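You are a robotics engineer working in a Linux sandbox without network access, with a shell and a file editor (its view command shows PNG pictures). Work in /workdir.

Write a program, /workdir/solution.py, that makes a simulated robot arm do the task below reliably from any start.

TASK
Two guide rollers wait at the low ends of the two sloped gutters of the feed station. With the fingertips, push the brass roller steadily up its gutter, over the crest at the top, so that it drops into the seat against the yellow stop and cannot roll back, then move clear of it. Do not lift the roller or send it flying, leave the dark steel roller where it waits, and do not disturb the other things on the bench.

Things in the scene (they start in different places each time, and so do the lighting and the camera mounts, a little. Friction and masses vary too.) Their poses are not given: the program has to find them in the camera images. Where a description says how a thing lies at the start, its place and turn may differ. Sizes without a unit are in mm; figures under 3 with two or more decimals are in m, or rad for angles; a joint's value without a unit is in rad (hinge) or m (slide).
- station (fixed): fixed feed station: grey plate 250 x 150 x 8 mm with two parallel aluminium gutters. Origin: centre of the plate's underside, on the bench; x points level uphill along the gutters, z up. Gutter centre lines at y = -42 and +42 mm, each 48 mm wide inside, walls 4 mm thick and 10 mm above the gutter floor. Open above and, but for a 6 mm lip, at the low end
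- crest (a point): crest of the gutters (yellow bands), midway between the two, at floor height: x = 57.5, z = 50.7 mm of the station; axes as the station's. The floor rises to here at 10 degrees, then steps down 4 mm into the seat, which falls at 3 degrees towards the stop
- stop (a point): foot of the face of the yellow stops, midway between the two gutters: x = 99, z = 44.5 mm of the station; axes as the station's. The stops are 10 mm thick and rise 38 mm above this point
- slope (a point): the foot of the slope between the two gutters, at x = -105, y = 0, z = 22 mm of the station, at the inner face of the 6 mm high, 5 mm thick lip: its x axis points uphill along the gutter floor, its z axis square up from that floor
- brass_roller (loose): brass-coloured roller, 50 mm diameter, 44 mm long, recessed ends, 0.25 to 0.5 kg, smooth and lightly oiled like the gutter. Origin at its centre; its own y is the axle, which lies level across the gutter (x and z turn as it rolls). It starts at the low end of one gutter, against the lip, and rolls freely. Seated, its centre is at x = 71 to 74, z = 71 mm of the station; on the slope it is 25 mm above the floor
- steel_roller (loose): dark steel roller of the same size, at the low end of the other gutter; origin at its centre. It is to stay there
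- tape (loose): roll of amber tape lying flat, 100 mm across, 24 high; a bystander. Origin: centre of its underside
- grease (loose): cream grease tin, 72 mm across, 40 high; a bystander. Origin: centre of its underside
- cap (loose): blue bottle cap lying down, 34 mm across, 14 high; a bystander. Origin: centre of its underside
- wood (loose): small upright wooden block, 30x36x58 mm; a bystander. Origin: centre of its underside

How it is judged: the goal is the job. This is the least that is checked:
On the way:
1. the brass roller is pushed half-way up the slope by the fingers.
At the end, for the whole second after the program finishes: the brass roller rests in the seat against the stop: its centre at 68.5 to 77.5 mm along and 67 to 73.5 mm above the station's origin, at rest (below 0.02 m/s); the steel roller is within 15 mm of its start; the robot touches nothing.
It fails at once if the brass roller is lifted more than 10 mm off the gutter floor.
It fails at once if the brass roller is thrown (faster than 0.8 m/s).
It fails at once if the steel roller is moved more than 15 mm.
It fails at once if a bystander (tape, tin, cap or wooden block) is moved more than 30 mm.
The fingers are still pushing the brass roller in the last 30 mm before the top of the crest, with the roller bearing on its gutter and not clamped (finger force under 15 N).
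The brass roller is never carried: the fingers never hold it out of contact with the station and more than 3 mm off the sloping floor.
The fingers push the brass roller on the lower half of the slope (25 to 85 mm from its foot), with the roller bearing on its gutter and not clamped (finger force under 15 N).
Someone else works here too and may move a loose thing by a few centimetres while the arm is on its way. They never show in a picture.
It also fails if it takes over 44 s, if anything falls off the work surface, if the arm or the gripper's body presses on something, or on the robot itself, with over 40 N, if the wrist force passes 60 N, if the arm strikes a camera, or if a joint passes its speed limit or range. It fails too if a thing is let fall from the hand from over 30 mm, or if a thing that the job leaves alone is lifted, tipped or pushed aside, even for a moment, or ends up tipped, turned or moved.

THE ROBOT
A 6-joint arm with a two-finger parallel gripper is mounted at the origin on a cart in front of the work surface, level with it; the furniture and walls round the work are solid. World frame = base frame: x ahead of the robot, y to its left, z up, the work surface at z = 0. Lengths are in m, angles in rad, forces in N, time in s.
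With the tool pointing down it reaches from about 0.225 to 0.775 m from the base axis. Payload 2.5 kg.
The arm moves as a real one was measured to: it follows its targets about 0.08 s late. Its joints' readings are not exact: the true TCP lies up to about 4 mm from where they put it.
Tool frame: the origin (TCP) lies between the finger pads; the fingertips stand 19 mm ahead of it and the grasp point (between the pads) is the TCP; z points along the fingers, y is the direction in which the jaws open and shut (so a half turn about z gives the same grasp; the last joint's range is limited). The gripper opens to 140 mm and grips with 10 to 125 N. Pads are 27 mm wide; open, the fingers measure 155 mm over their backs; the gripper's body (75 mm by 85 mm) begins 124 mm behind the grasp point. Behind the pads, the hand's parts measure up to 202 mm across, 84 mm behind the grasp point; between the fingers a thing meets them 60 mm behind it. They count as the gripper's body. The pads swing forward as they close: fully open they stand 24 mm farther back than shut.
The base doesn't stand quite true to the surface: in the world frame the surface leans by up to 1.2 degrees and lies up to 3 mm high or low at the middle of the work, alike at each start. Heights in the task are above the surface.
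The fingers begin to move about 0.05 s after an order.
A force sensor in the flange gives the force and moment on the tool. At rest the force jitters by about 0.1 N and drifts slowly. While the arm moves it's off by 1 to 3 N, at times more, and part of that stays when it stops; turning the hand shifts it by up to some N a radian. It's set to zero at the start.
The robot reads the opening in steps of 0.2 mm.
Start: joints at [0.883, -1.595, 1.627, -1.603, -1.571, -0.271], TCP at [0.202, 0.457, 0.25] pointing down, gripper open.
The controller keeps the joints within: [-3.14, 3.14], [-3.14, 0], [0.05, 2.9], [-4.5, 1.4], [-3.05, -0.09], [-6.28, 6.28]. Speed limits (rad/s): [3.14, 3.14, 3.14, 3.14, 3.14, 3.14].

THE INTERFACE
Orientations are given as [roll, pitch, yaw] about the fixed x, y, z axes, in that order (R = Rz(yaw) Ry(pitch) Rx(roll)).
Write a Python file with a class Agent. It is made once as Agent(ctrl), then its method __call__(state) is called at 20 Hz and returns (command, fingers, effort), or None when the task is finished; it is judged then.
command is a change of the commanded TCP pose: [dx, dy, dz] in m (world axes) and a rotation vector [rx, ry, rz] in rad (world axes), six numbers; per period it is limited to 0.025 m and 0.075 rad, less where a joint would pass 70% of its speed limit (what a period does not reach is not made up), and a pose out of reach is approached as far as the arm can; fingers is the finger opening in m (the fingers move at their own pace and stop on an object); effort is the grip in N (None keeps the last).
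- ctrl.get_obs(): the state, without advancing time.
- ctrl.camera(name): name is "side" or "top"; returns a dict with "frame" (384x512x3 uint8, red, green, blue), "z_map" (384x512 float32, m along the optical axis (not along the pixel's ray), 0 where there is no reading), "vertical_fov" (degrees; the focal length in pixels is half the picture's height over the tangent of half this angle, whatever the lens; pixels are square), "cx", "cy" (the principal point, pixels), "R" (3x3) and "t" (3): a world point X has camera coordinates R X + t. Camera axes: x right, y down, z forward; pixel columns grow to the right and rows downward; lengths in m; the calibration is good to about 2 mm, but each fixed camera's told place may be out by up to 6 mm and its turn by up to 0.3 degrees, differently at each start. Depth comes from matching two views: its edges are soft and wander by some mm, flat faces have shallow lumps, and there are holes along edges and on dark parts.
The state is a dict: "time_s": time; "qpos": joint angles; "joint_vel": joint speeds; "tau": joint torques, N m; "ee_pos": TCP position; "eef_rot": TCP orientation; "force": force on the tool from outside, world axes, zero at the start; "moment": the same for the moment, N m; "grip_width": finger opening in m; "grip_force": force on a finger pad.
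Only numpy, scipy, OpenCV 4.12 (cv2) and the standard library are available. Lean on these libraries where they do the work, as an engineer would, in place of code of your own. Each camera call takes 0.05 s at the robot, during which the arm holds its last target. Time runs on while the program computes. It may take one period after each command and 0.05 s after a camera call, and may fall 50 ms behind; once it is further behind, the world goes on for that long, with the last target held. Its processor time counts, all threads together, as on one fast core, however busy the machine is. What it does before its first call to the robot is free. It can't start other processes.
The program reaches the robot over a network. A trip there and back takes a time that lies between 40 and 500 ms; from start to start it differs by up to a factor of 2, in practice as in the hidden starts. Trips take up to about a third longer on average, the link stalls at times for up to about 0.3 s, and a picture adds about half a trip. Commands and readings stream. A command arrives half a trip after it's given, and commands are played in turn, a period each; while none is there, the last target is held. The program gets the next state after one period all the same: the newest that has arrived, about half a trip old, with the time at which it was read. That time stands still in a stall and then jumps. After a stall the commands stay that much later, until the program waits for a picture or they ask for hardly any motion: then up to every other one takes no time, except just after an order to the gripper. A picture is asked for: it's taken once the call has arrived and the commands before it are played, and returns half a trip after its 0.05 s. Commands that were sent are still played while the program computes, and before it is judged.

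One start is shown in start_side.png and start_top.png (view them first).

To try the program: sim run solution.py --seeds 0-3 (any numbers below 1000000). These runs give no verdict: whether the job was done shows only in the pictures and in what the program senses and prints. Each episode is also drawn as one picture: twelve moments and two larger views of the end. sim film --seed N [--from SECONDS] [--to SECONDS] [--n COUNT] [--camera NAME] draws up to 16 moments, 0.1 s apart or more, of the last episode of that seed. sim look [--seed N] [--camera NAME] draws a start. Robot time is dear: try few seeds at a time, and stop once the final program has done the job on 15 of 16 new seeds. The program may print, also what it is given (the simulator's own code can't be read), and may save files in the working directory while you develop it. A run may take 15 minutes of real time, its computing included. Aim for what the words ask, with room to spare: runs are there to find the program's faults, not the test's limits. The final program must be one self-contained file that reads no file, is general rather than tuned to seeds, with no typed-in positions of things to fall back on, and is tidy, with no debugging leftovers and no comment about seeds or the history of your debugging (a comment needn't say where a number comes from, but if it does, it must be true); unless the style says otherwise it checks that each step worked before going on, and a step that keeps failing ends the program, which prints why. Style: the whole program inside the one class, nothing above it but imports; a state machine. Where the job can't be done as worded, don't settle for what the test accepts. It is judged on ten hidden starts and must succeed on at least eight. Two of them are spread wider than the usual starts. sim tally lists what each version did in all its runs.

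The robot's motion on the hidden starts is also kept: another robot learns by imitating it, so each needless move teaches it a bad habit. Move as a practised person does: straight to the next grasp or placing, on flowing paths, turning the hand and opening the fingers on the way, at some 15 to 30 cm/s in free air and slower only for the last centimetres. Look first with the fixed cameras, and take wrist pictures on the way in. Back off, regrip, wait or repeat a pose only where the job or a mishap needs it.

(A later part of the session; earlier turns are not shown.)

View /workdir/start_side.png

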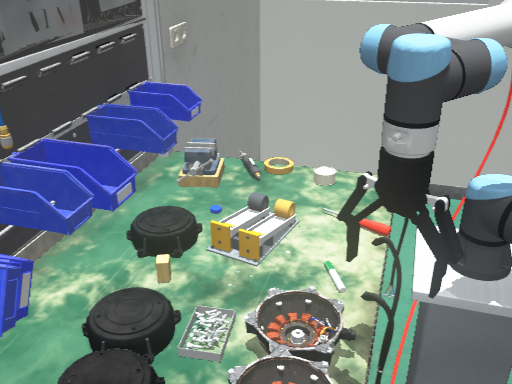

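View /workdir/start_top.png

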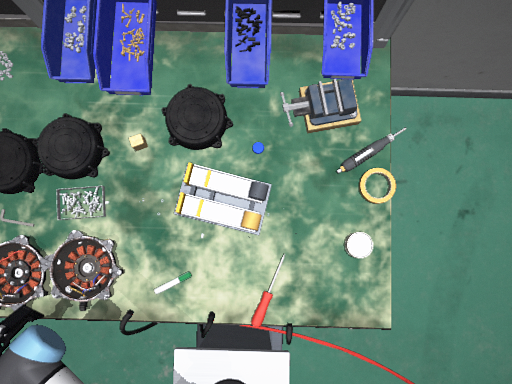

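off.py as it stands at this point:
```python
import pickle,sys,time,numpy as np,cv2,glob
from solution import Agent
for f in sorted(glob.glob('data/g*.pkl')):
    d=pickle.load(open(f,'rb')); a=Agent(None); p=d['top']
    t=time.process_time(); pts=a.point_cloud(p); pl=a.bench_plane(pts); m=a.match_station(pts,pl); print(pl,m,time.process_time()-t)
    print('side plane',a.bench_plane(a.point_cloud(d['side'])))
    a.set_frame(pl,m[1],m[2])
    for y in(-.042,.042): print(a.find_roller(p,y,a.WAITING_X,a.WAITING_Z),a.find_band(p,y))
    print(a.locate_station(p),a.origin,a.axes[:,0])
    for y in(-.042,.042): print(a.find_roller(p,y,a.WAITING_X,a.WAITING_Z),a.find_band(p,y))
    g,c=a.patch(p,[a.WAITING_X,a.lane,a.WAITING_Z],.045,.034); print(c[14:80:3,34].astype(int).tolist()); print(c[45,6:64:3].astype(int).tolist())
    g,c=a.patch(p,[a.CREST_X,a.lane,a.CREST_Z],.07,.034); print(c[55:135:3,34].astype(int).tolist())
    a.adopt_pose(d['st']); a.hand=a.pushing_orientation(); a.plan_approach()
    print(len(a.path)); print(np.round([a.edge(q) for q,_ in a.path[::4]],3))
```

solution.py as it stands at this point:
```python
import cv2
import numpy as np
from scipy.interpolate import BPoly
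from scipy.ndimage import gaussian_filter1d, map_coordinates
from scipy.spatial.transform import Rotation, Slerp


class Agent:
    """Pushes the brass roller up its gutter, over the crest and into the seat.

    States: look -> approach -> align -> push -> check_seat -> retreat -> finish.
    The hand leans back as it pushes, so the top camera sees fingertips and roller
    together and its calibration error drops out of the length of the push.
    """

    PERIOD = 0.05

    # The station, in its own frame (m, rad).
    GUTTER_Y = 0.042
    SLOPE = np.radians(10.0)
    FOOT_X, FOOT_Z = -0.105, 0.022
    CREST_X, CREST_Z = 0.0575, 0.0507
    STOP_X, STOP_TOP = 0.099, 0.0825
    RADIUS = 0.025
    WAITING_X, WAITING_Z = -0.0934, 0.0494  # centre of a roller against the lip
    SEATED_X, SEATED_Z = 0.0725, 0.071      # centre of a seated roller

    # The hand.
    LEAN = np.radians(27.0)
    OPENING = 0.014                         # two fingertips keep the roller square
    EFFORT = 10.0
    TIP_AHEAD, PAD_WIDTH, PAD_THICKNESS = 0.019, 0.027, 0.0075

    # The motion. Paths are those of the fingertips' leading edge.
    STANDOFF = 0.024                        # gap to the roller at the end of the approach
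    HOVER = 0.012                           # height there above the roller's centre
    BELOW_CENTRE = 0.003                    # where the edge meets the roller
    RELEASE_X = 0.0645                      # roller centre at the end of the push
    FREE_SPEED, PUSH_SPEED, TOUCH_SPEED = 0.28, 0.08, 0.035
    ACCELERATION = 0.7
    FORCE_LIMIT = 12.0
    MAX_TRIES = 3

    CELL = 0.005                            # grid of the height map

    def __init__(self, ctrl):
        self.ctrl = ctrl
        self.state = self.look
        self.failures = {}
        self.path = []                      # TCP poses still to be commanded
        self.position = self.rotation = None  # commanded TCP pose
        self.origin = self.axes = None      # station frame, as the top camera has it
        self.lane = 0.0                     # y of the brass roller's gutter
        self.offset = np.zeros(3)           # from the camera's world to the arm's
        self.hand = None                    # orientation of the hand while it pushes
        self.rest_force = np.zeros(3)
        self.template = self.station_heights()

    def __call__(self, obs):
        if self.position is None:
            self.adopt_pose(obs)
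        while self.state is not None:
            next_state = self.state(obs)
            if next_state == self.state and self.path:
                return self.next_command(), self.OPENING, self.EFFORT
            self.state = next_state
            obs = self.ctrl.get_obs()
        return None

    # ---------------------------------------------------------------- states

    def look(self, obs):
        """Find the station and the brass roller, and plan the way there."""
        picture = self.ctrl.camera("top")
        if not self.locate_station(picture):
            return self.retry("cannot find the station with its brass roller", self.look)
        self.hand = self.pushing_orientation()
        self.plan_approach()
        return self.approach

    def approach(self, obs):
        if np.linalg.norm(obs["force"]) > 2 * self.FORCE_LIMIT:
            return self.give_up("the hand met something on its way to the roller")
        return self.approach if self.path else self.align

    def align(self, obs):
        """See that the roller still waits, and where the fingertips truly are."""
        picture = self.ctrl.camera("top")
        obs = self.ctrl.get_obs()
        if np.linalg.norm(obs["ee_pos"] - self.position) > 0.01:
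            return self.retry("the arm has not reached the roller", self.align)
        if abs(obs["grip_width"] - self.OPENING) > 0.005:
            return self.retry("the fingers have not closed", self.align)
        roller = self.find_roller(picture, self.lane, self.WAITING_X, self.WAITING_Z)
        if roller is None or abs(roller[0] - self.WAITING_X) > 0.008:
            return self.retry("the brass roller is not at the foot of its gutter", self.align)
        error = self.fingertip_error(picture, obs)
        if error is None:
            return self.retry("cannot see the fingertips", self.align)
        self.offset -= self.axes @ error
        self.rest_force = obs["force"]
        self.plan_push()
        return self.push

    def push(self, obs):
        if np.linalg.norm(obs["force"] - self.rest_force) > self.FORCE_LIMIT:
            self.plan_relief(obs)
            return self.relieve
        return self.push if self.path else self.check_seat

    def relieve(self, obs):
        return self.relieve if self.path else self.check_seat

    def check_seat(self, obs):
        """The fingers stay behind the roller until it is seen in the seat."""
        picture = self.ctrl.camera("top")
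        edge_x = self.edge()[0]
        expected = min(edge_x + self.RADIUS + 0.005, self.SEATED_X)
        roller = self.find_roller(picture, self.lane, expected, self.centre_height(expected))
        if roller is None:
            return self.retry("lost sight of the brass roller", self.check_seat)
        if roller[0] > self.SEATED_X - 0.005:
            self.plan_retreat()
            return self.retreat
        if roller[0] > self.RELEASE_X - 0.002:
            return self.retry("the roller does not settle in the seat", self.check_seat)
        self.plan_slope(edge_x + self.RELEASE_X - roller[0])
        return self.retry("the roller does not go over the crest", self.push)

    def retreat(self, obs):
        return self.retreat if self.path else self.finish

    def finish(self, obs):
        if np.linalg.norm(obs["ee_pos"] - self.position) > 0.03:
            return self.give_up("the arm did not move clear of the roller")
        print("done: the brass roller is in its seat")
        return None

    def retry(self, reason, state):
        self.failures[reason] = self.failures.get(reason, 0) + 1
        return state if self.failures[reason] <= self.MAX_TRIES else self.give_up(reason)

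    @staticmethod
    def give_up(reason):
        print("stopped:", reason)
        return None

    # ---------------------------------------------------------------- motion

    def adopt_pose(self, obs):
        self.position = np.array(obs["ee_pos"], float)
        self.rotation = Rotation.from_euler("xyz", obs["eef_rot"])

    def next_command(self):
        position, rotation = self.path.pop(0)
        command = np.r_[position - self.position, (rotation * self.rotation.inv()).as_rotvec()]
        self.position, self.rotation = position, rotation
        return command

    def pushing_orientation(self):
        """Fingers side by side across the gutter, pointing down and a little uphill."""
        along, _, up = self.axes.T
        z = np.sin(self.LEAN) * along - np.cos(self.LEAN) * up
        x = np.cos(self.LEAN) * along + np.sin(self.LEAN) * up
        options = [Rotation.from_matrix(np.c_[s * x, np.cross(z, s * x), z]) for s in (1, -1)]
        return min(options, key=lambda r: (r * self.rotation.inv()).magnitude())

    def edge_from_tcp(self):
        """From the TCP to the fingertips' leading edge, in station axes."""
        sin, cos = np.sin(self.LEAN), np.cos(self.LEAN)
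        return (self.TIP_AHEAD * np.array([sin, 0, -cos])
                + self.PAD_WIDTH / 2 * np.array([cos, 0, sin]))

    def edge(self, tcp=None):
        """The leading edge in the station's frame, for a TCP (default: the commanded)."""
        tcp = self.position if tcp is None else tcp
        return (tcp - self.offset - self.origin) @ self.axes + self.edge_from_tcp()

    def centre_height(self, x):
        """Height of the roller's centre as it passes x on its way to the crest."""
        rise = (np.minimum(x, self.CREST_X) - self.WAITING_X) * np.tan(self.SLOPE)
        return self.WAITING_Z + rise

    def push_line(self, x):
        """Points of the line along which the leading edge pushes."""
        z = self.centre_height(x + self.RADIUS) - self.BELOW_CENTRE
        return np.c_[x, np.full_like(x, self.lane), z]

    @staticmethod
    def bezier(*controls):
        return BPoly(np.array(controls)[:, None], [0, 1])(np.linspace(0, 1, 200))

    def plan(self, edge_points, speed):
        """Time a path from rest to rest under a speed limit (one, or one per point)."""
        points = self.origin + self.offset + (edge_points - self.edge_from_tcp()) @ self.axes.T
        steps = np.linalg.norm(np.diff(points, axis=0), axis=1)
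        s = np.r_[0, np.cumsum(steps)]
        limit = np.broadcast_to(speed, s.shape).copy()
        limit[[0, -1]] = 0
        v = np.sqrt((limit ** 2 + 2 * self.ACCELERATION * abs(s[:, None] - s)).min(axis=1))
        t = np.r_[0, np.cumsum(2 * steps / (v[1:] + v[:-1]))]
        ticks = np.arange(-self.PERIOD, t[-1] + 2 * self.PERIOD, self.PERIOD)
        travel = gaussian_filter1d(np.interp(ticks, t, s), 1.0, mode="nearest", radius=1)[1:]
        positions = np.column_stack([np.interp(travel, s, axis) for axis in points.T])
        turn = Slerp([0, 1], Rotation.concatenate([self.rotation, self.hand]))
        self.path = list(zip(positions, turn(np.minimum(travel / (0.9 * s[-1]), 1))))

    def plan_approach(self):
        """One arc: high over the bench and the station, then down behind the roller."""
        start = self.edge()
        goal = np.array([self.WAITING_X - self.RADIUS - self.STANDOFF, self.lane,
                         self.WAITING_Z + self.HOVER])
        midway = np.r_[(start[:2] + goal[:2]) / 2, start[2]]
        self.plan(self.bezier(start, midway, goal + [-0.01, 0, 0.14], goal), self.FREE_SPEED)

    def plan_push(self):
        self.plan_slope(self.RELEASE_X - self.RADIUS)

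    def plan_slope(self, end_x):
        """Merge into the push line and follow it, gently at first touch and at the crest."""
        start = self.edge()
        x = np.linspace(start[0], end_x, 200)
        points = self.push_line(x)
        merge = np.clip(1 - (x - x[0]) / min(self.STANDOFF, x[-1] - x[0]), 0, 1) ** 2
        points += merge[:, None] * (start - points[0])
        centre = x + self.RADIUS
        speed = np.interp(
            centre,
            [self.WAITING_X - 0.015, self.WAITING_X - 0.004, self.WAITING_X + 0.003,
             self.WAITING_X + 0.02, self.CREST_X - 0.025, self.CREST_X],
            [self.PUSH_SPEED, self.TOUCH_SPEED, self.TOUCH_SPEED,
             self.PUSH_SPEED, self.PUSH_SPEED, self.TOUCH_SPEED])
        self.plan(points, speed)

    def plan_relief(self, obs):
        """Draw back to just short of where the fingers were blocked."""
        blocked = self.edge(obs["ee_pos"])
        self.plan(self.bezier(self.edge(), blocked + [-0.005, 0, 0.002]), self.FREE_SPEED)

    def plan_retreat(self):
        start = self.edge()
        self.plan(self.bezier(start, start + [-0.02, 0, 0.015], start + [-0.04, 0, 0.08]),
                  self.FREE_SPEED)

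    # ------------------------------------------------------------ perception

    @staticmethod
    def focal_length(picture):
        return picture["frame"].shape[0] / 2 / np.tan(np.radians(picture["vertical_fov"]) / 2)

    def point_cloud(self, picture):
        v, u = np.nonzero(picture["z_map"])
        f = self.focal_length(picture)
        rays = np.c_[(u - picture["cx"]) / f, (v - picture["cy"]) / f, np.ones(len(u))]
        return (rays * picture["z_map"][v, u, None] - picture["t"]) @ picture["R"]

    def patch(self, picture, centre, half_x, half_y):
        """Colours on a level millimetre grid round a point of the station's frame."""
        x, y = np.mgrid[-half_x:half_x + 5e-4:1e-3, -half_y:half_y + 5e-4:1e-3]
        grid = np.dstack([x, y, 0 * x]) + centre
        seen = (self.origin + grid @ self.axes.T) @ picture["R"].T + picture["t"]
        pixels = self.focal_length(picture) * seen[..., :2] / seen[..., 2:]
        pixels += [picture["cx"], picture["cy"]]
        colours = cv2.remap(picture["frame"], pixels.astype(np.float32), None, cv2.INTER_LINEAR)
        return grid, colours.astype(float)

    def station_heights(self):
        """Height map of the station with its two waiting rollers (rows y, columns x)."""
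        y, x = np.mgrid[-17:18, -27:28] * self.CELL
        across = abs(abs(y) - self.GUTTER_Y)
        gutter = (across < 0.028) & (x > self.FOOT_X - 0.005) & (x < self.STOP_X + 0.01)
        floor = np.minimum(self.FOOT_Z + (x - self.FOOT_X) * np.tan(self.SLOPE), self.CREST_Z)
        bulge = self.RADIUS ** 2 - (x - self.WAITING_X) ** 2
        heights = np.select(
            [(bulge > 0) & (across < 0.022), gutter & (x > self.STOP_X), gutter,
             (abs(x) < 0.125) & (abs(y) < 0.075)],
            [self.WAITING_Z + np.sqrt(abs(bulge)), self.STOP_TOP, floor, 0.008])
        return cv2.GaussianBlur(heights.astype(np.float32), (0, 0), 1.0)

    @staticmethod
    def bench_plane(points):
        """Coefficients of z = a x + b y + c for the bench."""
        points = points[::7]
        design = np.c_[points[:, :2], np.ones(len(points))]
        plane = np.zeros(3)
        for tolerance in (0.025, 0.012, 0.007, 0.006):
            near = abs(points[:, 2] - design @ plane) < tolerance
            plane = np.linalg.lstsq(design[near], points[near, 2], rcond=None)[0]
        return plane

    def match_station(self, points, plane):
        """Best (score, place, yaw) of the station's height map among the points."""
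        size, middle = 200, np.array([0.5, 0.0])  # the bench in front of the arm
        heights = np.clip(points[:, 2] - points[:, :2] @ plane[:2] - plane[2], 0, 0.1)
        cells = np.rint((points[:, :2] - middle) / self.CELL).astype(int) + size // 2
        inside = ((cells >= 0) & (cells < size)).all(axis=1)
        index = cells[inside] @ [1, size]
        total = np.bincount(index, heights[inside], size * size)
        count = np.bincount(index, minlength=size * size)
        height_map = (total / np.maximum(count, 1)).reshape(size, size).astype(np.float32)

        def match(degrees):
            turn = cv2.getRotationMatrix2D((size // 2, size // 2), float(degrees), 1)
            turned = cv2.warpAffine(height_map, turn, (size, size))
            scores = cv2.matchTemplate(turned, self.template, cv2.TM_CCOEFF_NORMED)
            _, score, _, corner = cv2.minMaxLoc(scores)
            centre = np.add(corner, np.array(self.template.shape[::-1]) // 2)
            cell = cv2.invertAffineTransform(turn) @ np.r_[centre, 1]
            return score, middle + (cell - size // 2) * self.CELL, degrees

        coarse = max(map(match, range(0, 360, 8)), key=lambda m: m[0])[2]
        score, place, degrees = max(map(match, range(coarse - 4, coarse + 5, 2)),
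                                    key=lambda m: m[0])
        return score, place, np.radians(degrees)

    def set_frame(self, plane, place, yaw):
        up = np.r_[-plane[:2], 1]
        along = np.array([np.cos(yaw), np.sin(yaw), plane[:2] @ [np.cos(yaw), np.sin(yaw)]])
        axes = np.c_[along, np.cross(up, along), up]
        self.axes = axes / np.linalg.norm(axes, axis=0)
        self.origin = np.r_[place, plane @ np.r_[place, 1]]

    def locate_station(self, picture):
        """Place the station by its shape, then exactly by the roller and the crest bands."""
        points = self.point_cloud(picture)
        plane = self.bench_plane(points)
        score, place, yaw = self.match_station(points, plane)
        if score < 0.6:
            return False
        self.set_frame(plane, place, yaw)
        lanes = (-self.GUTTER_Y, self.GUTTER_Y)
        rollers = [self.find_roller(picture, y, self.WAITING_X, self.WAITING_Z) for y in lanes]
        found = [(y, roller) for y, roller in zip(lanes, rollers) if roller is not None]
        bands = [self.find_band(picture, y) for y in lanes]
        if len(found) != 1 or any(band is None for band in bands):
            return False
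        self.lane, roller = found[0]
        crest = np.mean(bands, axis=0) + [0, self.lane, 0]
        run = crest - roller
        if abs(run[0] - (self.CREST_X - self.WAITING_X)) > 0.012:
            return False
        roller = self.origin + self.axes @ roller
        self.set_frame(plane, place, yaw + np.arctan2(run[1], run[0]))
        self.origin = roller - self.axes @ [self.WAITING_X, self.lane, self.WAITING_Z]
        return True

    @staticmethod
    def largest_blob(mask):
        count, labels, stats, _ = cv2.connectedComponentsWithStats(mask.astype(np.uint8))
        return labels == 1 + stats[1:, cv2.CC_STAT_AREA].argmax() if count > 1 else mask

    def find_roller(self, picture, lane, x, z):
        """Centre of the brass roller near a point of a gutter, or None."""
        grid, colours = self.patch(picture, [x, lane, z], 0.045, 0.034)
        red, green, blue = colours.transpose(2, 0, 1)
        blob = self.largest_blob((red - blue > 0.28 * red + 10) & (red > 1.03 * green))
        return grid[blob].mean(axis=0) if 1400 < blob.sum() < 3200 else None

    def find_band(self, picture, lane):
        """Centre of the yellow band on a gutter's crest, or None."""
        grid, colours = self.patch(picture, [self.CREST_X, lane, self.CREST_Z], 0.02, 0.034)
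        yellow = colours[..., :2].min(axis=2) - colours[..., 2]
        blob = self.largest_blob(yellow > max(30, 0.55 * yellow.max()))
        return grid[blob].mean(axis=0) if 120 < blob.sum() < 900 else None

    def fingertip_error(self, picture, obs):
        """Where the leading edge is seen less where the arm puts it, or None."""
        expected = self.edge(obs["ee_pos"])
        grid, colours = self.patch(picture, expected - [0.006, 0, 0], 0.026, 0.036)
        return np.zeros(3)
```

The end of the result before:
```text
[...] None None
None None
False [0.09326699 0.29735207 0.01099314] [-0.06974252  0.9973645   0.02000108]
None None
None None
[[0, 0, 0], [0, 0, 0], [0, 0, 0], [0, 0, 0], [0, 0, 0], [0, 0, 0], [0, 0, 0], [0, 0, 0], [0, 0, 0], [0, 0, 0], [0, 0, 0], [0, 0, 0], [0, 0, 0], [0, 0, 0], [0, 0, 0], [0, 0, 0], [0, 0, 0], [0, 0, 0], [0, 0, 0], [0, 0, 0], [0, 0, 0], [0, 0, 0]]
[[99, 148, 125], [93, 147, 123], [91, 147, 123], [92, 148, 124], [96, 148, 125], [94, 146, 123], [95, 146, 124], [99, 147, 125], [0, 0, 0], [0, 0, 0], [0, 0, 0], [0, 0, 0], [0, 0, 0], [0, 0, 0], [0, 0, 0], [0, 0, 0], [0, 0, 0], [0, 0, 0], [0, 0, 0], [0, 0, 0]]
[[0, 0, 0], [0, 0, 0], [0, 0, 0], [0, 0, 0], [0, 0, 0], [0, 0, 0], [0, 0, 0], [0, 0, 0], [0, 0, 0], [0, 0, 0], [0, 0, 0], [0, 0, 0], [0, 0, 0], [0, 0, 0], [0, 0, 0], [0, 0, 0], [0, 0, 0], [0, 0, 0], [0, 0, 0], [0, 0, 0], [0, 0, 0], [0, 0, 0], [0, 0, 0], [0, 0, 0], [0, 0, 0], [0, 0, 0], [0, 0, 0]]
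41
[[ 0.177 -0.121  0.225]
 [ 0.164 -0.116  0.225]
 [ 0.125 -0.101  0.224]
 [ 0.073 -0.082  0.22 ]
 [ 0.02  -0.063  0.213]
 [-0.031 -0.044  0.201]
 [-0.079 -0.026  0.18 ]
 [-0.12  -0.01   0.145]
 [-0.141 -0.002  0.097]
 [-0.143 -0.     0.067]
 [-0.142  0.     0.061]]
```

```bash
cd /workdir; python3 - <<'E'
s=open('solution.py').read()
s=s.replace("CELL = 0.005 ","CELL = 0.008 ")
s=s.replace("np.mgrid[-17:18, -27:28]","np.mgrid[-11:12, -17:18]")
s=s.replace("(0, 0), 1.0)","(0, 0), 0.7)")
s=s.replace("size, middle = 200,","size, middle = 128,")
s=s.replace("""            scores = cv2.matchTemplate(turned, self.template, cv2.TM_CCOEFF_NORMED)
            _, score, _, corner = cv2.minMaxLoc(scores)
""","""            misfits = cv2.matchTemplate(turned, self.template, cv2.TM_SQDIFF)
            misfit, _, corner, _ = cv2.minMaxLoc(misfits)
            score = 1 - misfit / np.sum(self.template ** 2)
""")
s=s.replace("range(0, 360, 8)","range(0, 360, 10)").replace("if score < 0.6","if score < 0.75")
s=s.replace("""        v, u = np.nonzero(picture["z_map"])
""","""        v, u = 2 * np.array(np.nonzero(picture["z_map"][::2, ::2]))
""").replace("points[::7]","points[::3]")
s=s.replace("""        edge_x = self.edge()[0]
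        expected = min(edge_x + self.RADIUS + 0.005, self.SEATED_X)
        roller = self.find_roller(picture, self.lane, expected, self.centre_height(expected))
        if roller is None:
            return self.retry("lost sight of the brass roller", self.check_seat)
        if roller[0] > self.SEATED_X - 0.005:
            self.plan_retreat()
            return self.retreat
        if roller[0] > self.RELEASE_X - 0.002:
            return self.retry("the roller does not settle in the seat", self.check_seat)
        self.plan_slope(edge_x + self.RELEASE_X - roller[0])
""","""        edge_x = self.edge()[0]
        roller_x = self.roller_progress(picture, min(edge_x + self.RADIUS, self.SEATED_X))
        if roller_x is None:
            return self.retry("lost sight of the brass roller", self.check_seat)
        if roller_x > self.SEATED_X - 0.005:
            self.plan_retreat()
            return self.retreat
        if roller_x > self.RELEASE_X - 0.003:
            return self.retry("the roller does not settle in the seat", self.check_seat)
        self.plan_slope(edge_x + self.RELEASE_X - roller_x)
""")
s=s.replace("""        red, green, blue = colours.transpose(2, 0, 1)
        blob = self.largest_blob((red - blue > 0.28 * red + 10) & (red > 1.03 * green))
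        return grid[blob].mean(axis=0) if 1400 < blob.sum() < 3200 else None
""","""        blob = self.largest_blob(self.is_golden(colours))
        return grid[blob].mean(axis=0) if 1400 < blob.sum() < 3200 else None

    def roller_progress(self, picture, x):
        \"\"\"x of the roller's centre, from its uphill side; None if it is not near x.

        A seated roller merges with the yellow stop; any other leaves bare floor between.
        \"\"\"
        grid, colours = self.patch(picture, [x, self.lane, self.centre_height(x)], 0.045, 0.01)
        runs, _ = label(self.is_golden(colours).mean(axis=1) > 0.5)
        run = runs[len(runs) // 2 + 10]
        covered = grid[runs == run, 0, 0]
        if run == 0 or np.ptp(covered) < self.RADIUS:
            return None
        return min(covered.max() - self.RADIUS, self.SEATED_X)
""")
s=s.replace("""    def find_roller(""","""    @staticmethod
    def is_golden(colours):
        red, green, blue = colours.transpose(2, 0, 1)
        return (red - blue > 0.25 * red + 10) & (red > 0.98 * green)

    def find_roller(""")
s=s.replace("gaussian_filter1d, map_coordinates","gaussian_filter1d, label")
open('solution.py','w').write(s)
E
python3 off.py | grep -v '^\[\[\|^ \['
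cat > devtail.py <<'E'


import pickle, os, time
Base = Agent
class Spy:
    def __init__(s, c): s.c = c; s.pics = []
    def get_obs(s): return s.c.get_obs()
    def camera(s, n):
        p = s.c.camera(n); o = s.c.get_obs(); s.pics.append((n, p, o)); return p
class Agent(Base):
    def __init__(s, ctrl):
        super().__init__(Spy(ctrl)); s.log = []; s.last = None
    def fingertip_error(s, p, o):
        e = super().fingertip_error(p, o); print('tip error', None if e is None else np.round(e*1e3,1)); return e
    def roller_progress(s, p, x):
        e = super().roller_progress(p, x); print('progress', e); return e
    def retry(s, r, st):
        print('RETRY', r); return super().retry(r, st)
    def __call__(s, o):
        r = super().__call__(o)
        n = s.state.__name__ if s.state else None
        if n != s.last: print('%.2f' % s.ctrl.get_obs()['time_s'], n, end='; '); s.last = n
        s.log.append((n, o, s.position.copy()))
        if r is None:
            F = [np.linalg.norm(l[1]['force']-s.rest_force) for l in s.log if l[0] in ('push','relieve')]
            print('origin', np.round(s.origin,3), 'yaw', np.degrees(np.arctan2(s.axes[1,0],s.axes[0,0])).round(1), 'lane', s.lane, 'maxF', np.round(max(F+[0]),1))
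            f='data/r%02d.pkl' % len([x for x in os.listdir('data') if x[0]=='r'])
            pickle.dump(dict(log=s.log, pics=s.ctrl.pics, origin=s.origin, axes=s.axes, lane=s.lane, offset=s.offset), open(f, 'wb')); print(f)
        return r
E
cat solution.py devtail.py > dev.py; sim run dev.py --seeds 0-1
```

```text
[ 0.00508367  0.02427713 -0.00091035] (np.float32(0.93656737), array([0.58353411, 0.16099085]), np.float64(1.8151424220741028)) 0.032585450000000016
side plane [0.00517083 0.01827949 0.00141587]
None [ 0.04653133 -0.03751566  0.0507    ]
[-0.10020934  0.04328005  0.0494    ] [0.04452785 0.04647848 0.0507    ]
True [0.5817217  0.15445074 0.00579655] [-0.26310815  0.96451369  0.02207807]
None [ 0.05146088 -0.04197555  0.0507    ]
[-0.09353239  0.04195984  0.0494    ] [0.0513325 0.0417875 0.0507   ]
59
[0.00337144 0.02076037 0.00489487] (np.float32(0.9437561), array([0.56598645, 0.05598025]), np.float64(1.2915436464758039)) 0.02795872999999993
side plane [ 0.00267051  0.01893505 -0.00112238]
None [ 0.04569006 -0.04041813  0.0507    ]
[-0.09797535  0.04574579  0.0494    ] [0.0470506  0.04380357 0.0507    ]
True [0.56223021 0.05166757 0.00786304] [0.28921752 0.95703645 0.02084351]
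None [ 0.05143605 -0.04248547  0.0507    ]
[-0.09325159  0.04197646  0.0494    ] [0.05153058 0.04208563 0.0507    ]
59
seed 0: ran (8.99 s)
  peaks (forces smoothed over 0.04 s; joint_speed as a share of its limit): {'wrist_N': 1.78, 'joint_speed': 0.35}
  printed:
    0.16 approach; tip error [0. 0. 0.]
    3.33 push; progress 0.0725
    6.72 retreat; done: the brass roller is in its seat
    7.58 None; origin [0.562 0.052 0.008] yaw 73.2 lane 0.042 maxF 3.0
    data/r01.pkl
seed 1: ran (8.88 s)
  peaks (forces smoothed over 0.04 s; joint_speed as a share of its limit): {'wrist_N': 1.93, 'joint_speed': 0.37}
  printed:
    0.15 approach; tip error [0. 0. 0.]
    3.30 push; progress 0.0725
    6.64 retreat; done: the brass roller is in its seat
    7.48 None; origin [0.582 0.154 0.006] yaw 105.3 lane 0.042 maxF 2.5
    data/r00.pkl
seed 0 drawn, picture: /workdir/pics/film_4_0.png
seed 1 drawn, picture: /workdir/pics/film_4_1.png
2 run
```

View /workdir/pics/film_4_1.png

```bash
cd /workdir; cat > viz.py <<'E'
import pickle,sys,numpy as np,cv2
from solution import Agent
rows=[]
for f in sys.argv[1:]:
    d=pickle.load(open(f,'rb')); a=Agent(None); a.origin,a.axes,a.lane=d['origin'],d['axes'],d['lane']
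    row=[]
    tops=[x for x in d['pics'] if x[0]=='top']
    for n,p,o in (tops[1],tops[-1]):
        e=a.edge(o['ee_pos']); g,c=a.patch(p,e,.08,.06); print(np.round(e,4),o['grip_width'],o['grip_force'])
        im=cv2.resize(c.astype('u1').transpose(1,0,2)[::-1,:,::-1].copy(),None,fx=4,fy=4)
        cv2.rectangle(im,(322-96,242-58),(322,242+58),(0,0,255),1); row.append(im)
    rows.append(np.hstack(row))
cv2.imwrite('m.png',np.vstack(rows))
E
python3 viz.py data/r00.pkl data/r01.pkl; python3 -c "
import pickle,numpy as np
d=pickle.load(open('data/r00.pkl','rb'))
for n,o,p in d['log'][50::2]: print(n,round(o['time_s'],2),np.round((o['ee_pos']-d['origin'])@d['axes']*1e3,1),np.round((p-o['ee_pos'])*1e3,1),np.round(o['force']@d['axes'],2),o['grip_force'])
"
```

View /workdir/m.png

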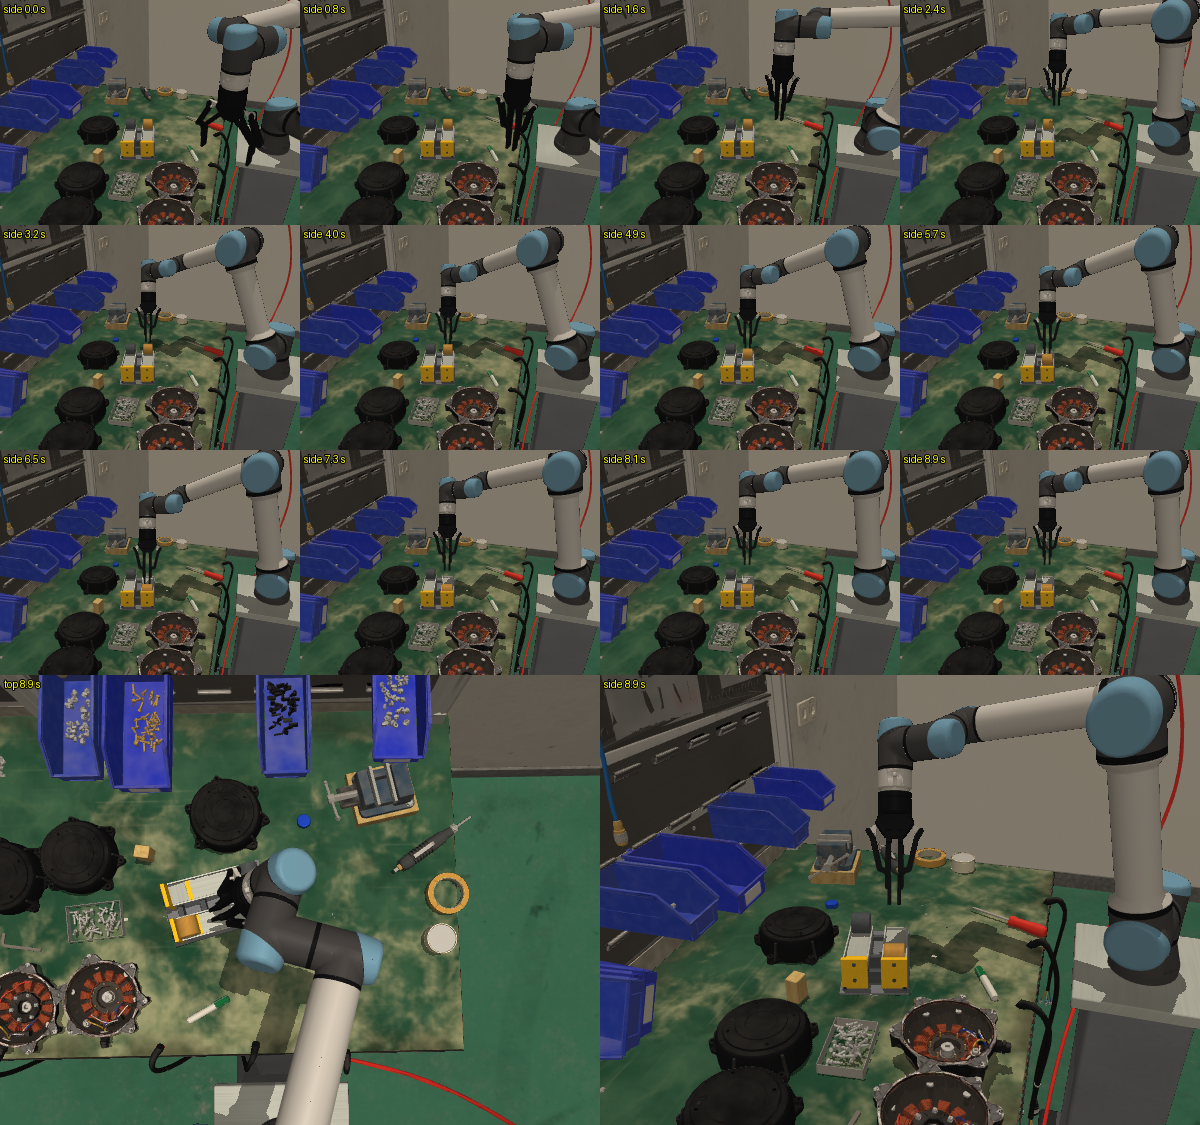

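```text
[-0.1424  0.042   0.0613] 0.01403 0.0
[0.0395 0.042  0.073 ] 0.01403 0.0
[-0.1424  0.0421  0.0614] 0.01403 0.0
[0.0395 0.042  0.073 ] 0.01403 0.0
approach 2.64 [-124.1   60.4  153.2] [ 24.4 -28.2 -47. ] [ 0.73 -3.69 -0.25] 0.0
approach 2.75 [-144.5   51.4  132.7] [ 13.5 -14.3 -44.1] [-0.73 -3.6  -0.17] 0.0
approach 2.85 [-156.9   45.8  111.1] [  5.4  -4.4 -33.7] [-0.49 -3.86 -1.76] 0.0
approach 2.95 [-162.1   43.2   92.2] [  1.5  -0.2 -19.3] [ 0.43 -1.92 -2.14] 0.0
approach 3.05 [-163.1   42.3   79.5] [ 0.4  0.3 -7.3] [ 0.33 -3.11 -2.88] 0.0
push 3.35 [-163.    42.    72.2] [-0.2  0.9 -1.2] [ 0.73 -2.88 -1.38] 0.0
push 3.45 [-163.    42.    72.2] [-1.2  4.6 -5.7] [ 1.41 -2.97 -1.39] 0.0
push 3.55 [-162.2   41.9   71. ] [-2.5  9.4 -9.7] [ 1.17 -3.72 -1.62] 0.0
push 3.64 [-159.3   41.9   67.4] [-3.2 11.8 -9.1] [ 0.14 -3.63 -2.45] 0.0
push 3.75 [-153.5   42.    61.7] [-2.7 10.2 -4.5] [ 1.01 -4.12 -2.47] 0.0
push 3.85 [-147.9   42.1   58.4] [-2.1  8.2 -1.1] [ 1.44 -3.3  -2.5 ] 0.0
push 3.95 [-143.7   42.    57.2] [-2.   7.4  0.7] [-0.95 -2.6  -1.62] 0.8477507901261561
push 4.05 [-140.1   42.    57.2] [-2.2  7.8  1.4] [ 0.02 -2.81 -1.5 ] 0.7086222835823719
push 4.15 [-136.6   42.    57.7] [-2.6  9.3  1.9] [-0.78 -3.19 -1.34] 0.7235709577435046
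push 4.25 [-132.7   42.    58.4] [-3.3 11.9  2.4] [-1.36 -2.69 -1.72] 0.7717287202103762
push 4.35 [-127.7   42.    59.3] [-4.  14.5  3. ] [-0.54 -2.54 -1.15] 0.7964932231698185
push 4.45 [-121.3   42.    60.4] [-4.4 15.9  3.2] [-1.44 -2.55 -1.18] 0.7947363967832644
push 4.55 [-113.7   42.    61.7] [-4.5 16.2  3.3] [-0.52 -3.9  -1.01] 0.7209536191476218
push 4.65 [-105.8   41.9   63.2] [-4.5 16.2  3.3] [-1.55 -3.23 -0.85] 0.7121270400512003
push 4.74 [-98.6  41.9  64.4] [-4.7 16.8  3.4] [-0.71 -3.81 -1.32] 0.7137649031255933
push 4.85 [-90.   42.   65.9] [-4.5 16.2  3.3] [-1.   -3.63 -0.7 ] 0.7156562035470415
push 4.95 [-82.1  41.9  67.3] [-4.5 16.2  3.3] [-1.47 -2.5  -1.61] 0.7170386322422928
push 5.04 [-74.9  41.9  68.6] [-4.7 16.8  3.4] [-0.08 -2.74 -0.82] 0.7181742689977
push 5.15 [-66.4  41.9  70.1] [-4.5 16.2  3.3] [-0.67 -3.23 -0.48] 0.719740649014966
push 5.25 [-58.5  41.9  71.5] [-4.5 16.2  3.3] [ 0.05 -2.93 -2.19] 0.7212115689367238
push 5.35 [-50.6  41.9  72.9] [-4.5 16.2  3.3] [-1.51 -2.57 -1.13] 0.7224714754181605
push 5.45 [-42.7  41.9  74.3] [-4.5 16.2  3.3] [-1.12 -2.78 -1.37] 0.7239194633962143
push 5.55 [-34.9  41.9  75.6] [-4.5 16.2  3.3] [-0.93 -3.62 -1.05] 0.7252980942018894
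push 5.65 [-27.   41.9  77. ] [-4.5 16.   3.2] [-0.62 -3.09 -2.19] 0.7264052930793241
push 5.75 [-19.1  41.9  78.5] [-4.2 14.9  3. ] [ 0.06 -3.5  -1.3 ] 0.7261836433352187
push 5.84 [-12.   41.9  79.7] [-3.8 13.6  2.7] [-0.6  -3.2  -1.17] 0.6723931431770325
push 5.95 [-4.5 41.9 81. ] [-3.1 10.9  2.2] [ 0.25 -2.23 -1.74] 0.6488429568707943
push 6.05 [ 1.3 42.  82. ] [-2.6  9.2  1.8] [-0.43 -3.38 -0.9 ] 0.4114111606031656
push 6.15 [ 6.3 42.  82.8] [-2.1  7.8  1.1] [ 1.28 -2.88 -1.97] 0.0
push 6.25 [10.4 42.  83.5] [-1.9  7.   0.4] [ 1.65 -2.8  -1.29] 0.0
push 6.35 [14.  42.  83.8] [-1.3  4.7  0.1] [ 0.83 -2.2  -2.34] 0.0
retreat 6.45 [17.2 42.  83.8] [-0.4  1.4  0.2] [ 1.19 -3.08 -1.93] 0.0
retreat 6.74 [18.9 42.  83.8] [ 0.8 -3.   2.5] [ 0.79 -3.52 -1.79] 0.0
retreat 6.84 [18.6 42.1 84. ] [ 2.5 -9.5 10.1] [ 1.44 -3.33 -2.5 ] 0.0
retreat 6.94 [16.1 42.2 86.2] [  4.3 -16.1  22.7] [ 2.17 -3.52 -2.29] 0.0
retreat 7.04 [ 9.8 42.2 93.5] [  5.1 -19.3  35.8] [ 1.59 -3.53 -3.4 ] 0.0
retreat 7.14 [  1.1  42.2 107.5] [  4.4 -17.2  39.4] [ 2.18 -2.97 -2.61] 0.0
retreat 7.23 [ -7.4  42.  125.4] [  3.  -12.5  32.9] [ 0.12 -2.87 -2.7 ] 0.0
retreat 7.34 [-15.1  41.8 145.1] [ 1.2 -6.2 18. ] [ 0.76 -2.34 -0.85] 0.0
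retreat 7.43 [-18.9  41.8 156.5] [ 0.3 -2.4  7.3] [ 0.98 -2.96 -0.86] 0.0
```

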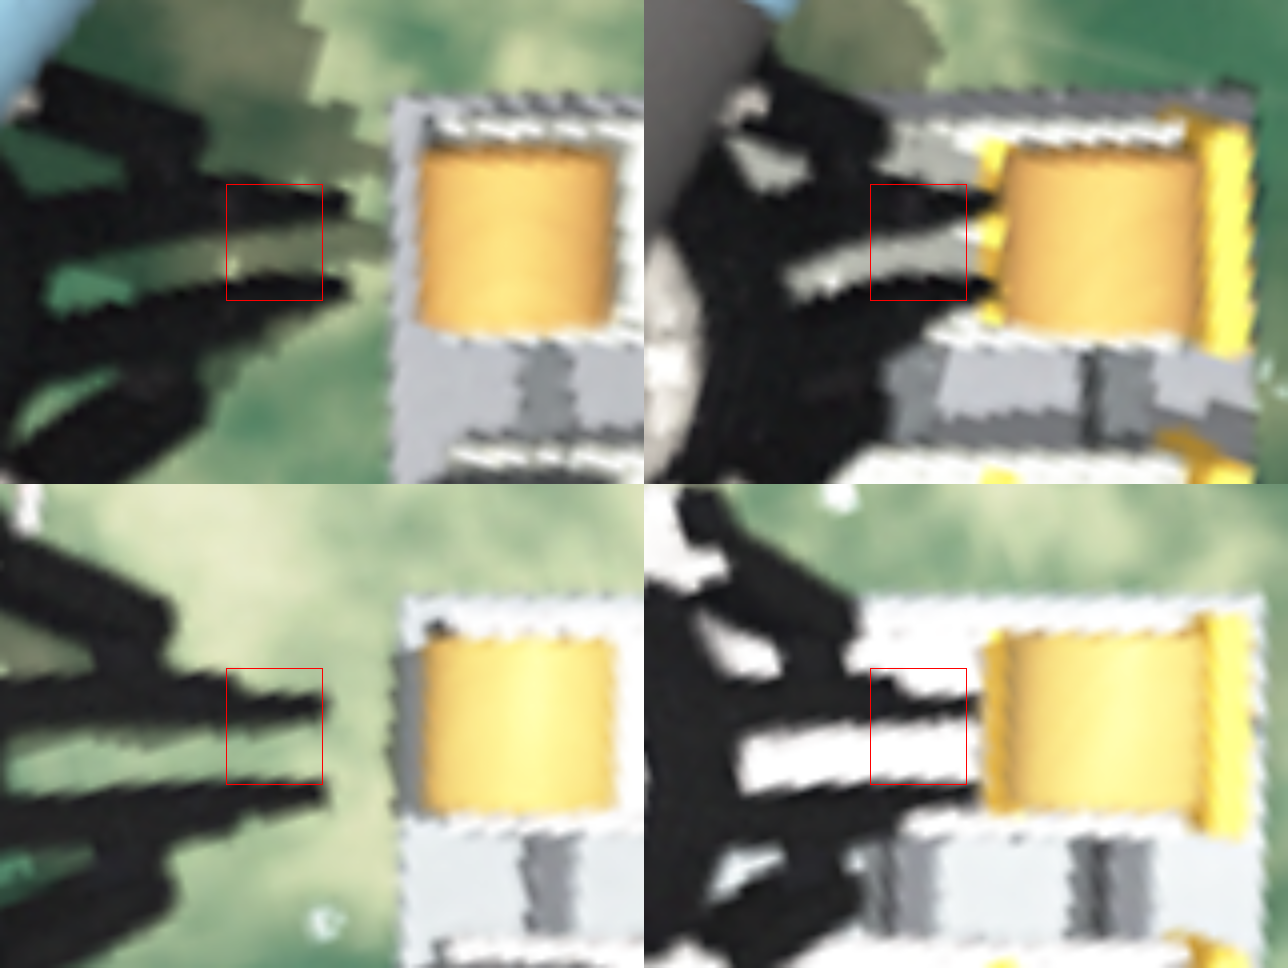

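```bash
cd /workdir; python3 - <<'E'
s=open('solution.py').read()
def rep(a,b):
    global s
    assert s.count(a)==1,a
    s=s.replace(a,b)
i=s.index("    def look(self"); j=s.index("    def retry(self")
s=s[:i]+'''    def look(self, obs):
        """Find the station and the brass roller, and plan the way there."""
        if not self.locate_station(self.ctrl.camera("top")):
            return self.retry("cannot find the station with its brass roller", self.look)
        self.average_bench_height(self.ctrl.camera("side"))
        self.hand = self.pushing_orientation()
        self.plan_approach()
        return self.approach

    def approach(self, obs):
        if np.linalg.norm(obs["force"]) > 2 * self.WRIST_LIMIT:
            return self.give_up("the hand met something on its way to the roller")
        return self.approach if self.path else self.align

    def align(self, obs):
        """See that the roller is still in its gutter, and where the fingertips truly are."""
        picture = self.ctrl.camera("top")
        obs = self.ctrl.get_obs()
        if not self.arrived(obs):
            return self.retry("the arm has not reached the roller", self.align)
        if abs(obs["grip_width"] - self.OPENING) > 0.005:
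            return self.retry("the fingers have not closed", self.align)
        if self.find_roller(picture, self.lane) is None:
            return self.retry("the brass roller has left the low end of its gutter", self.align)
        error = self.fingertip_error(picture)
        if error is None:
            return self.retry("cannot see the fingertips", self.align)
        self.offset -= self.axes @ error
        self.rest_force = obs["force"]
        self.plan_push(self.RELEASE_X - self.RADIUS)
        return self.push

    def push(self, obs):
        wrist = np.linalg.norm(obs["force"] - self.rest_force)
        if wrist > self.WRIST_LIMIT or obs["grip_force"] > self.PAD_LIMIT:
            self.plan_relief(obs)
            return self.relieve
        return self.push if self.path else self.check_seat

    def relieve(self, obs):
        return self.relieve if self.path else self.check_seat

    def check_seat(self, obs):
        """The fingers stay behind the roller until it is seen in the seat."""
        picture = self.ctrl.camera("top")
        edge_x = self.edge()[0]
        roller_x = self.roller_progress(picture, min(edge_x + self.RADIUS, self.SEATED_X))
        if roller_x is None:
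            return self.retry("lost sight of the brass roller", self.check_seat)
        if self.is_seated(roller_x):
            self.plan_retreat()
            return self.retreat
        leans_on_fingers = self.ctrl.get_obs()["grip_force"] > self.PAD_TOUCH
        if not leans_on_fingers or roller_x > self.RELEASE_X - 0.002:
            return self.retry("the roller does not settle in the seat", self.check_seat)
        self.plan_push(edge_x + self.RELEASE_X - roller_x)
        return self.retry("the roller does not go over the crest", self.push)

    def retreat(self, obs):
        return self.retreat if self.path else self.finish

    def finish(self, obs):
        picture = self.ctrl.camera("top")
        if not self.arrived(self.ctrl.get_obs()):
            return self.retry("the arm has not moved clear of the roller", self.finish)
        if not self.is_seated(self.roller_progress(picture, self.SEATED_X)):
            return self.retry("the roller is no longer seen in the seat", self.finish)
        print("done: the brass roller is in its seat")
        return None

    def arrived(self, obs):
        return np.linalg.norm(obs["ee_pos"] - self.position) < 0.005

    def is_seated(self, roller_x):
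        return roller_x is not None and roller_x > self.SEATED_X - 0.005

'''+s[j:]
rep('''    def plan_push(self):
        self.plan_slope(self.RELEASE_X - self.RADIUS)

    def plan_slope(''','''    def plan_push(''')
rep('''    FORCE_LIMIT = 12.0
    MAX_TRIES = 3
''','''    WRIST_LIMIT, PAD_LIMIT, PAD_TOUCH = 12.0, 8.0, 0.05  # N
    MAX_RETRIES = 4
''')
rep("self.MAX_TRIES","self.MAX_RETRIES")
rep("BELOW_CENTRE = 0.003","BELOW_CENTRE = 0.002")
rep("RELEASE_X = 0.0645","RELEASE_X = 0.0635")
rep("TIP_AHEAD, PAD_WIDTH, PAD_THICKNESS = 0.019, 0.027, 0.0075","TIP_AHEAD, PAD_WIDTH, FINGER_THICKNESS = 0.019, 0.027, 0.0075")
rep("SEATED_X, SEATED_Z = 0.0725, 0.071      # centre","SEATED_X = 0.0725                       # centre")
rep("self.find_roller(picture, y, self.WAITING_X, self.WAITING_Z)","self.find_roller(picture, y)")
rep('''lane, x, z):
        """Centre of the brass roller near a point of a gutter, or None."""
        grid, colours = self.patch(picture, [x, lane, z], 0.045, 0.034)
''','''lane):
        """Centre of the brass roller in the lower part of a gutter, or None."""
        window = [self.WAITING_X + 0.025, lane, self.WAITING_Z]
        grid, colours = self.patch(picture, window, 0.065, 0.036)
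''')
rep("0.25 * red","0.18 * red")
rep('''        if abs(run[0] - (self.CREST_X - self.WAITING_X)) > 0.012:''','''        if abs(run[0] - (self.CREST_X - self.WAITING_X)) > 0.02:''')
rep('''[self.CREST_X, lane, self.CREST_Z], 0.02, 0.034)''','''[self.CREST_X - 0.005, lane, self.CREST_Z],
                                   0.022, 0.036)''')
rep('''    @staticmethod
    def largest_blob''','''    def average_bench_height(self, picture):
        """Split the difference between the two cameras on the height of the bench."""
        plane = self.bench_plane(self.point_cloud(picture))
        difference = plane @ np.r_[self.origin[:2], 1] - self.origin[2]
        if abs(difference) < 0.02:
            self.offset[2] = difference / 2

    @staticmethod
    def largest_blob''')
s=s[:s.index("    def fingertip_error")]+'''    def fingertip_error(self, picture):
        """Where the leading edge is seen less where the arm puts it, or None."""
        expected = self.edge()
        grid, colours = self.patch(picture, expected - [0.005, 0, 0], 0.025, 0.038)
        brightness = colours.max(axis=2)
        parts, _ = label(brightness < np.percentile(brightness, 2) + 25)
        fingers = grid[(parts > 0) & np.isin(parts, parts[0])]  # they enter from behind
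        if len(fingers) == 0:
            return None
        front = fingers[:, 0].max() + 0.001  # the blurred rim is not black
        across = fingers[fingers[:, 0] > front - 0.007, 1]
        error = np.array([front, (across.min() + across.max()) / 2, expected[2]]) - expected
        span_error = np.ptp(across) - self.OPENING - 2 * self.FINGER_THICKNESS
        return error if abs(span_error) < 0.008 and np.abs(error).max() < 0.02 else None
'''
open('solution.py','w').write(s)
t=open('devtail.py').read()
t=t.replace("(s, p, o):","(s, p):").replace("fingertip_error(p, o)","fingertip_error(p)")
t=t.replace("            f='data","""            L=[(s.edge(l[1]['ee_pos'])[0]*1e3+25,l[1]['grip_force']) for l in s.log if l[0] in ('push','relieve')]
            T=[i for i,l in enumerate(L) if l[1]>0.05]
            if T: print('touch %.1f..%.1f (exp -93.4) last %.1f gaps %d pad med %.2f max %.2f dz %.1f'%(L[T[0]-1][0],L[T[0]][0],L[T[-1]][0],T[-1]-T[0]+1-len(T),np.median([L[i][1] for i in T]),max(l[1] for l in L),s.offset[2]*1e3), 'z', round((s.origin+s.offset)[2]-s.origin[:2]@[.004,.02],4))
            f='data""")
open('devtail.py','w').write(t)
E
python3 - <<'E'
import pickle,numpy as np,sys
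sys.path.insert(0,'/workdir')
from solution import Agent
for f in ('r00','r01'):
    d=pickle.load(open('/workdir/data/%s.pkl'%f,'rb')); a=Agent(None)
    print(a.locate_station(d['pics'][0][1]),a.origin-d['origin'])
    n,p,o=d['pics'][1]; a.position=o['ee_pos']; print(a.fingertip_error(p),a.find_roller(p,a.lane),a.roller_progress(p,a.WAITING_X),a.roller_progress(p,.0635))
    print([ (round(a.edge(l[1]['ee_pos'])[0]*1e3+25+93.4,1),round(l[1]['grip_force'],2)) for l in d['log'] if l[0]=='push'][8:18])
E
cat solution.py devtail.py > dev.py; sim run dev.py --seeds 2-5
```

```text
True [-3.02577448e-05  1.62707552e-04  3.79625224e-06]
[ 0.006  -0.0015  0.    ] [-0.0933785   0.04193676  0.0494    ] -0.09339999999999998 None
[(np.float64(-17.4), 0.0), (np.float64(-14.6), 0.0), (np.float64(-12.2), 0.0), (np.float64(-9.0), 0.0), (np.float64(-6.8), 1.09), (np.float64(-4.8), 0.85), (np.float64(-3.0), 0.63), (np.float64(-1.2), 0.71), (np.float64(0.5), 0.69), (np.float64(2.3), 0.72)]
True [6.25049919e-05 1.24399132e-04 2.79330390e-06]
[ 0.    -0.006  0.   ] [-0.09352477  0.04201479  0.0494    ] -0.09439999999999998 None
[(np.float64(-18.7), 0.0), (np.float64(-15.5), 0.0), (np.float64(-13.1), 0.0), (np.float64(-10.0), 0.0), (np.float64(-8.1), 0.0), (np.float64(-5.9), 0.0), (np.float64(-4.0), 0.0), (np.float64(-1.9), 0.0), (np.float64(-0.5), 0.85), (np.float64(1.5), 0.66)]
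seed 2: ran (9.1 s)
  peaks (forces smoothed over 0.04 s; joint_speed as a share of its limit): {'wrist_N': 1.91, 'joint_speed': 0.35}
  printed:
    0.28 approach; tip error [ 2. -7.  0.]
    3.49 push; progress 0.0725
    6.75 retreat; progress 0.0725
    done: the brass roller is in its seat
    7.77 None; origin [0.576 0.044 0.006] yaw 75.8 lane 0.042 maxF 3.0
    touch -94.7..-93.4 (exp -93.4) last 55.4 gaps 0 pad med 0.71 max 1.05 dz -4.6 z -0.0014
    data/r03.pkl
seed 3: ran (9.37 s)
  peaks (forces smoothed over 0.04 s; joint_speed as a share of its limit): {'wrist_N': 2.83, 'joint_speed': 0.36}
  printed:
    0.28 approach; tip error [-5. -3.  0.]
    3.62 push; progress 0.0725
    6.94 retreat; progress 0.0725
    done: the brass roller is in its seat
    8.03 None; origin [0.573 0.051 0.001] yaw 92.8 lane 0.042 maxF 3.2
    touch -94.1..-92.4 (exp -93.4) last 55.4 gaps 0 pad med 0.94 max 1.09 dz 4.6 z 0.0025
    data/r02.pkl
seed 4: ran (9.78 s)
  peaks (forces smoothed over 0.04 s; joint_speed as a share of its limit): {'wrist_N': 2.13, 'joint_speed': 0.37}
  printed:
    0.36 approach; tip error [0. 4. 0.]
    3.91 push; progress 0.0725
    7.39 retreat; progress 0.0725
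    done: the brass roller is in its seat
    8.44 None; origin [ 0.566 -0.064 -0.001] yaw 75.3 lane 0.042 maxF 3.4
    touch -95.0..-93.6 (exp -93.4) last 53.0 gaps 0 pad med 0.79 max 1.18 dz -1.4 z -0.0032
    data/r05.pkl
seed 5: ran (9.56 s)
  peaks (forces smoothed over 0.04 s; joint_speed as a share of its limit): {'wrist_N': 2.79, 'joint_speed': 0.32}
  printed:
    0.37 approach; tip error [ 0.  -2.5  0. ]
    3.83 push; progress 0.0725
    7.15 retreat; progress 0.0725
    done: the brass roller is in its seat
    8.20 None; origin [0.571 0.04  0.001] yaw 82.5 lane -0.042 maxF 3.0
    touch -94.6..-92.9 (exp -93.4) last 55.1 gaps 0 pad med 1.06 max 1.51 dz 2.9 z 0.0007
    data/r04.pkl
seed 2 drawn, picture: /workdir/pics/film_8_2.png
seed 3 drawn, picture: /workdir/pics/film_8_3.png
seed 4 drawn, picture: /workdir/pics/film_8_4.png
seed 5 drawn, picture: /workdir/pics/film_8_5.png
4 run
```

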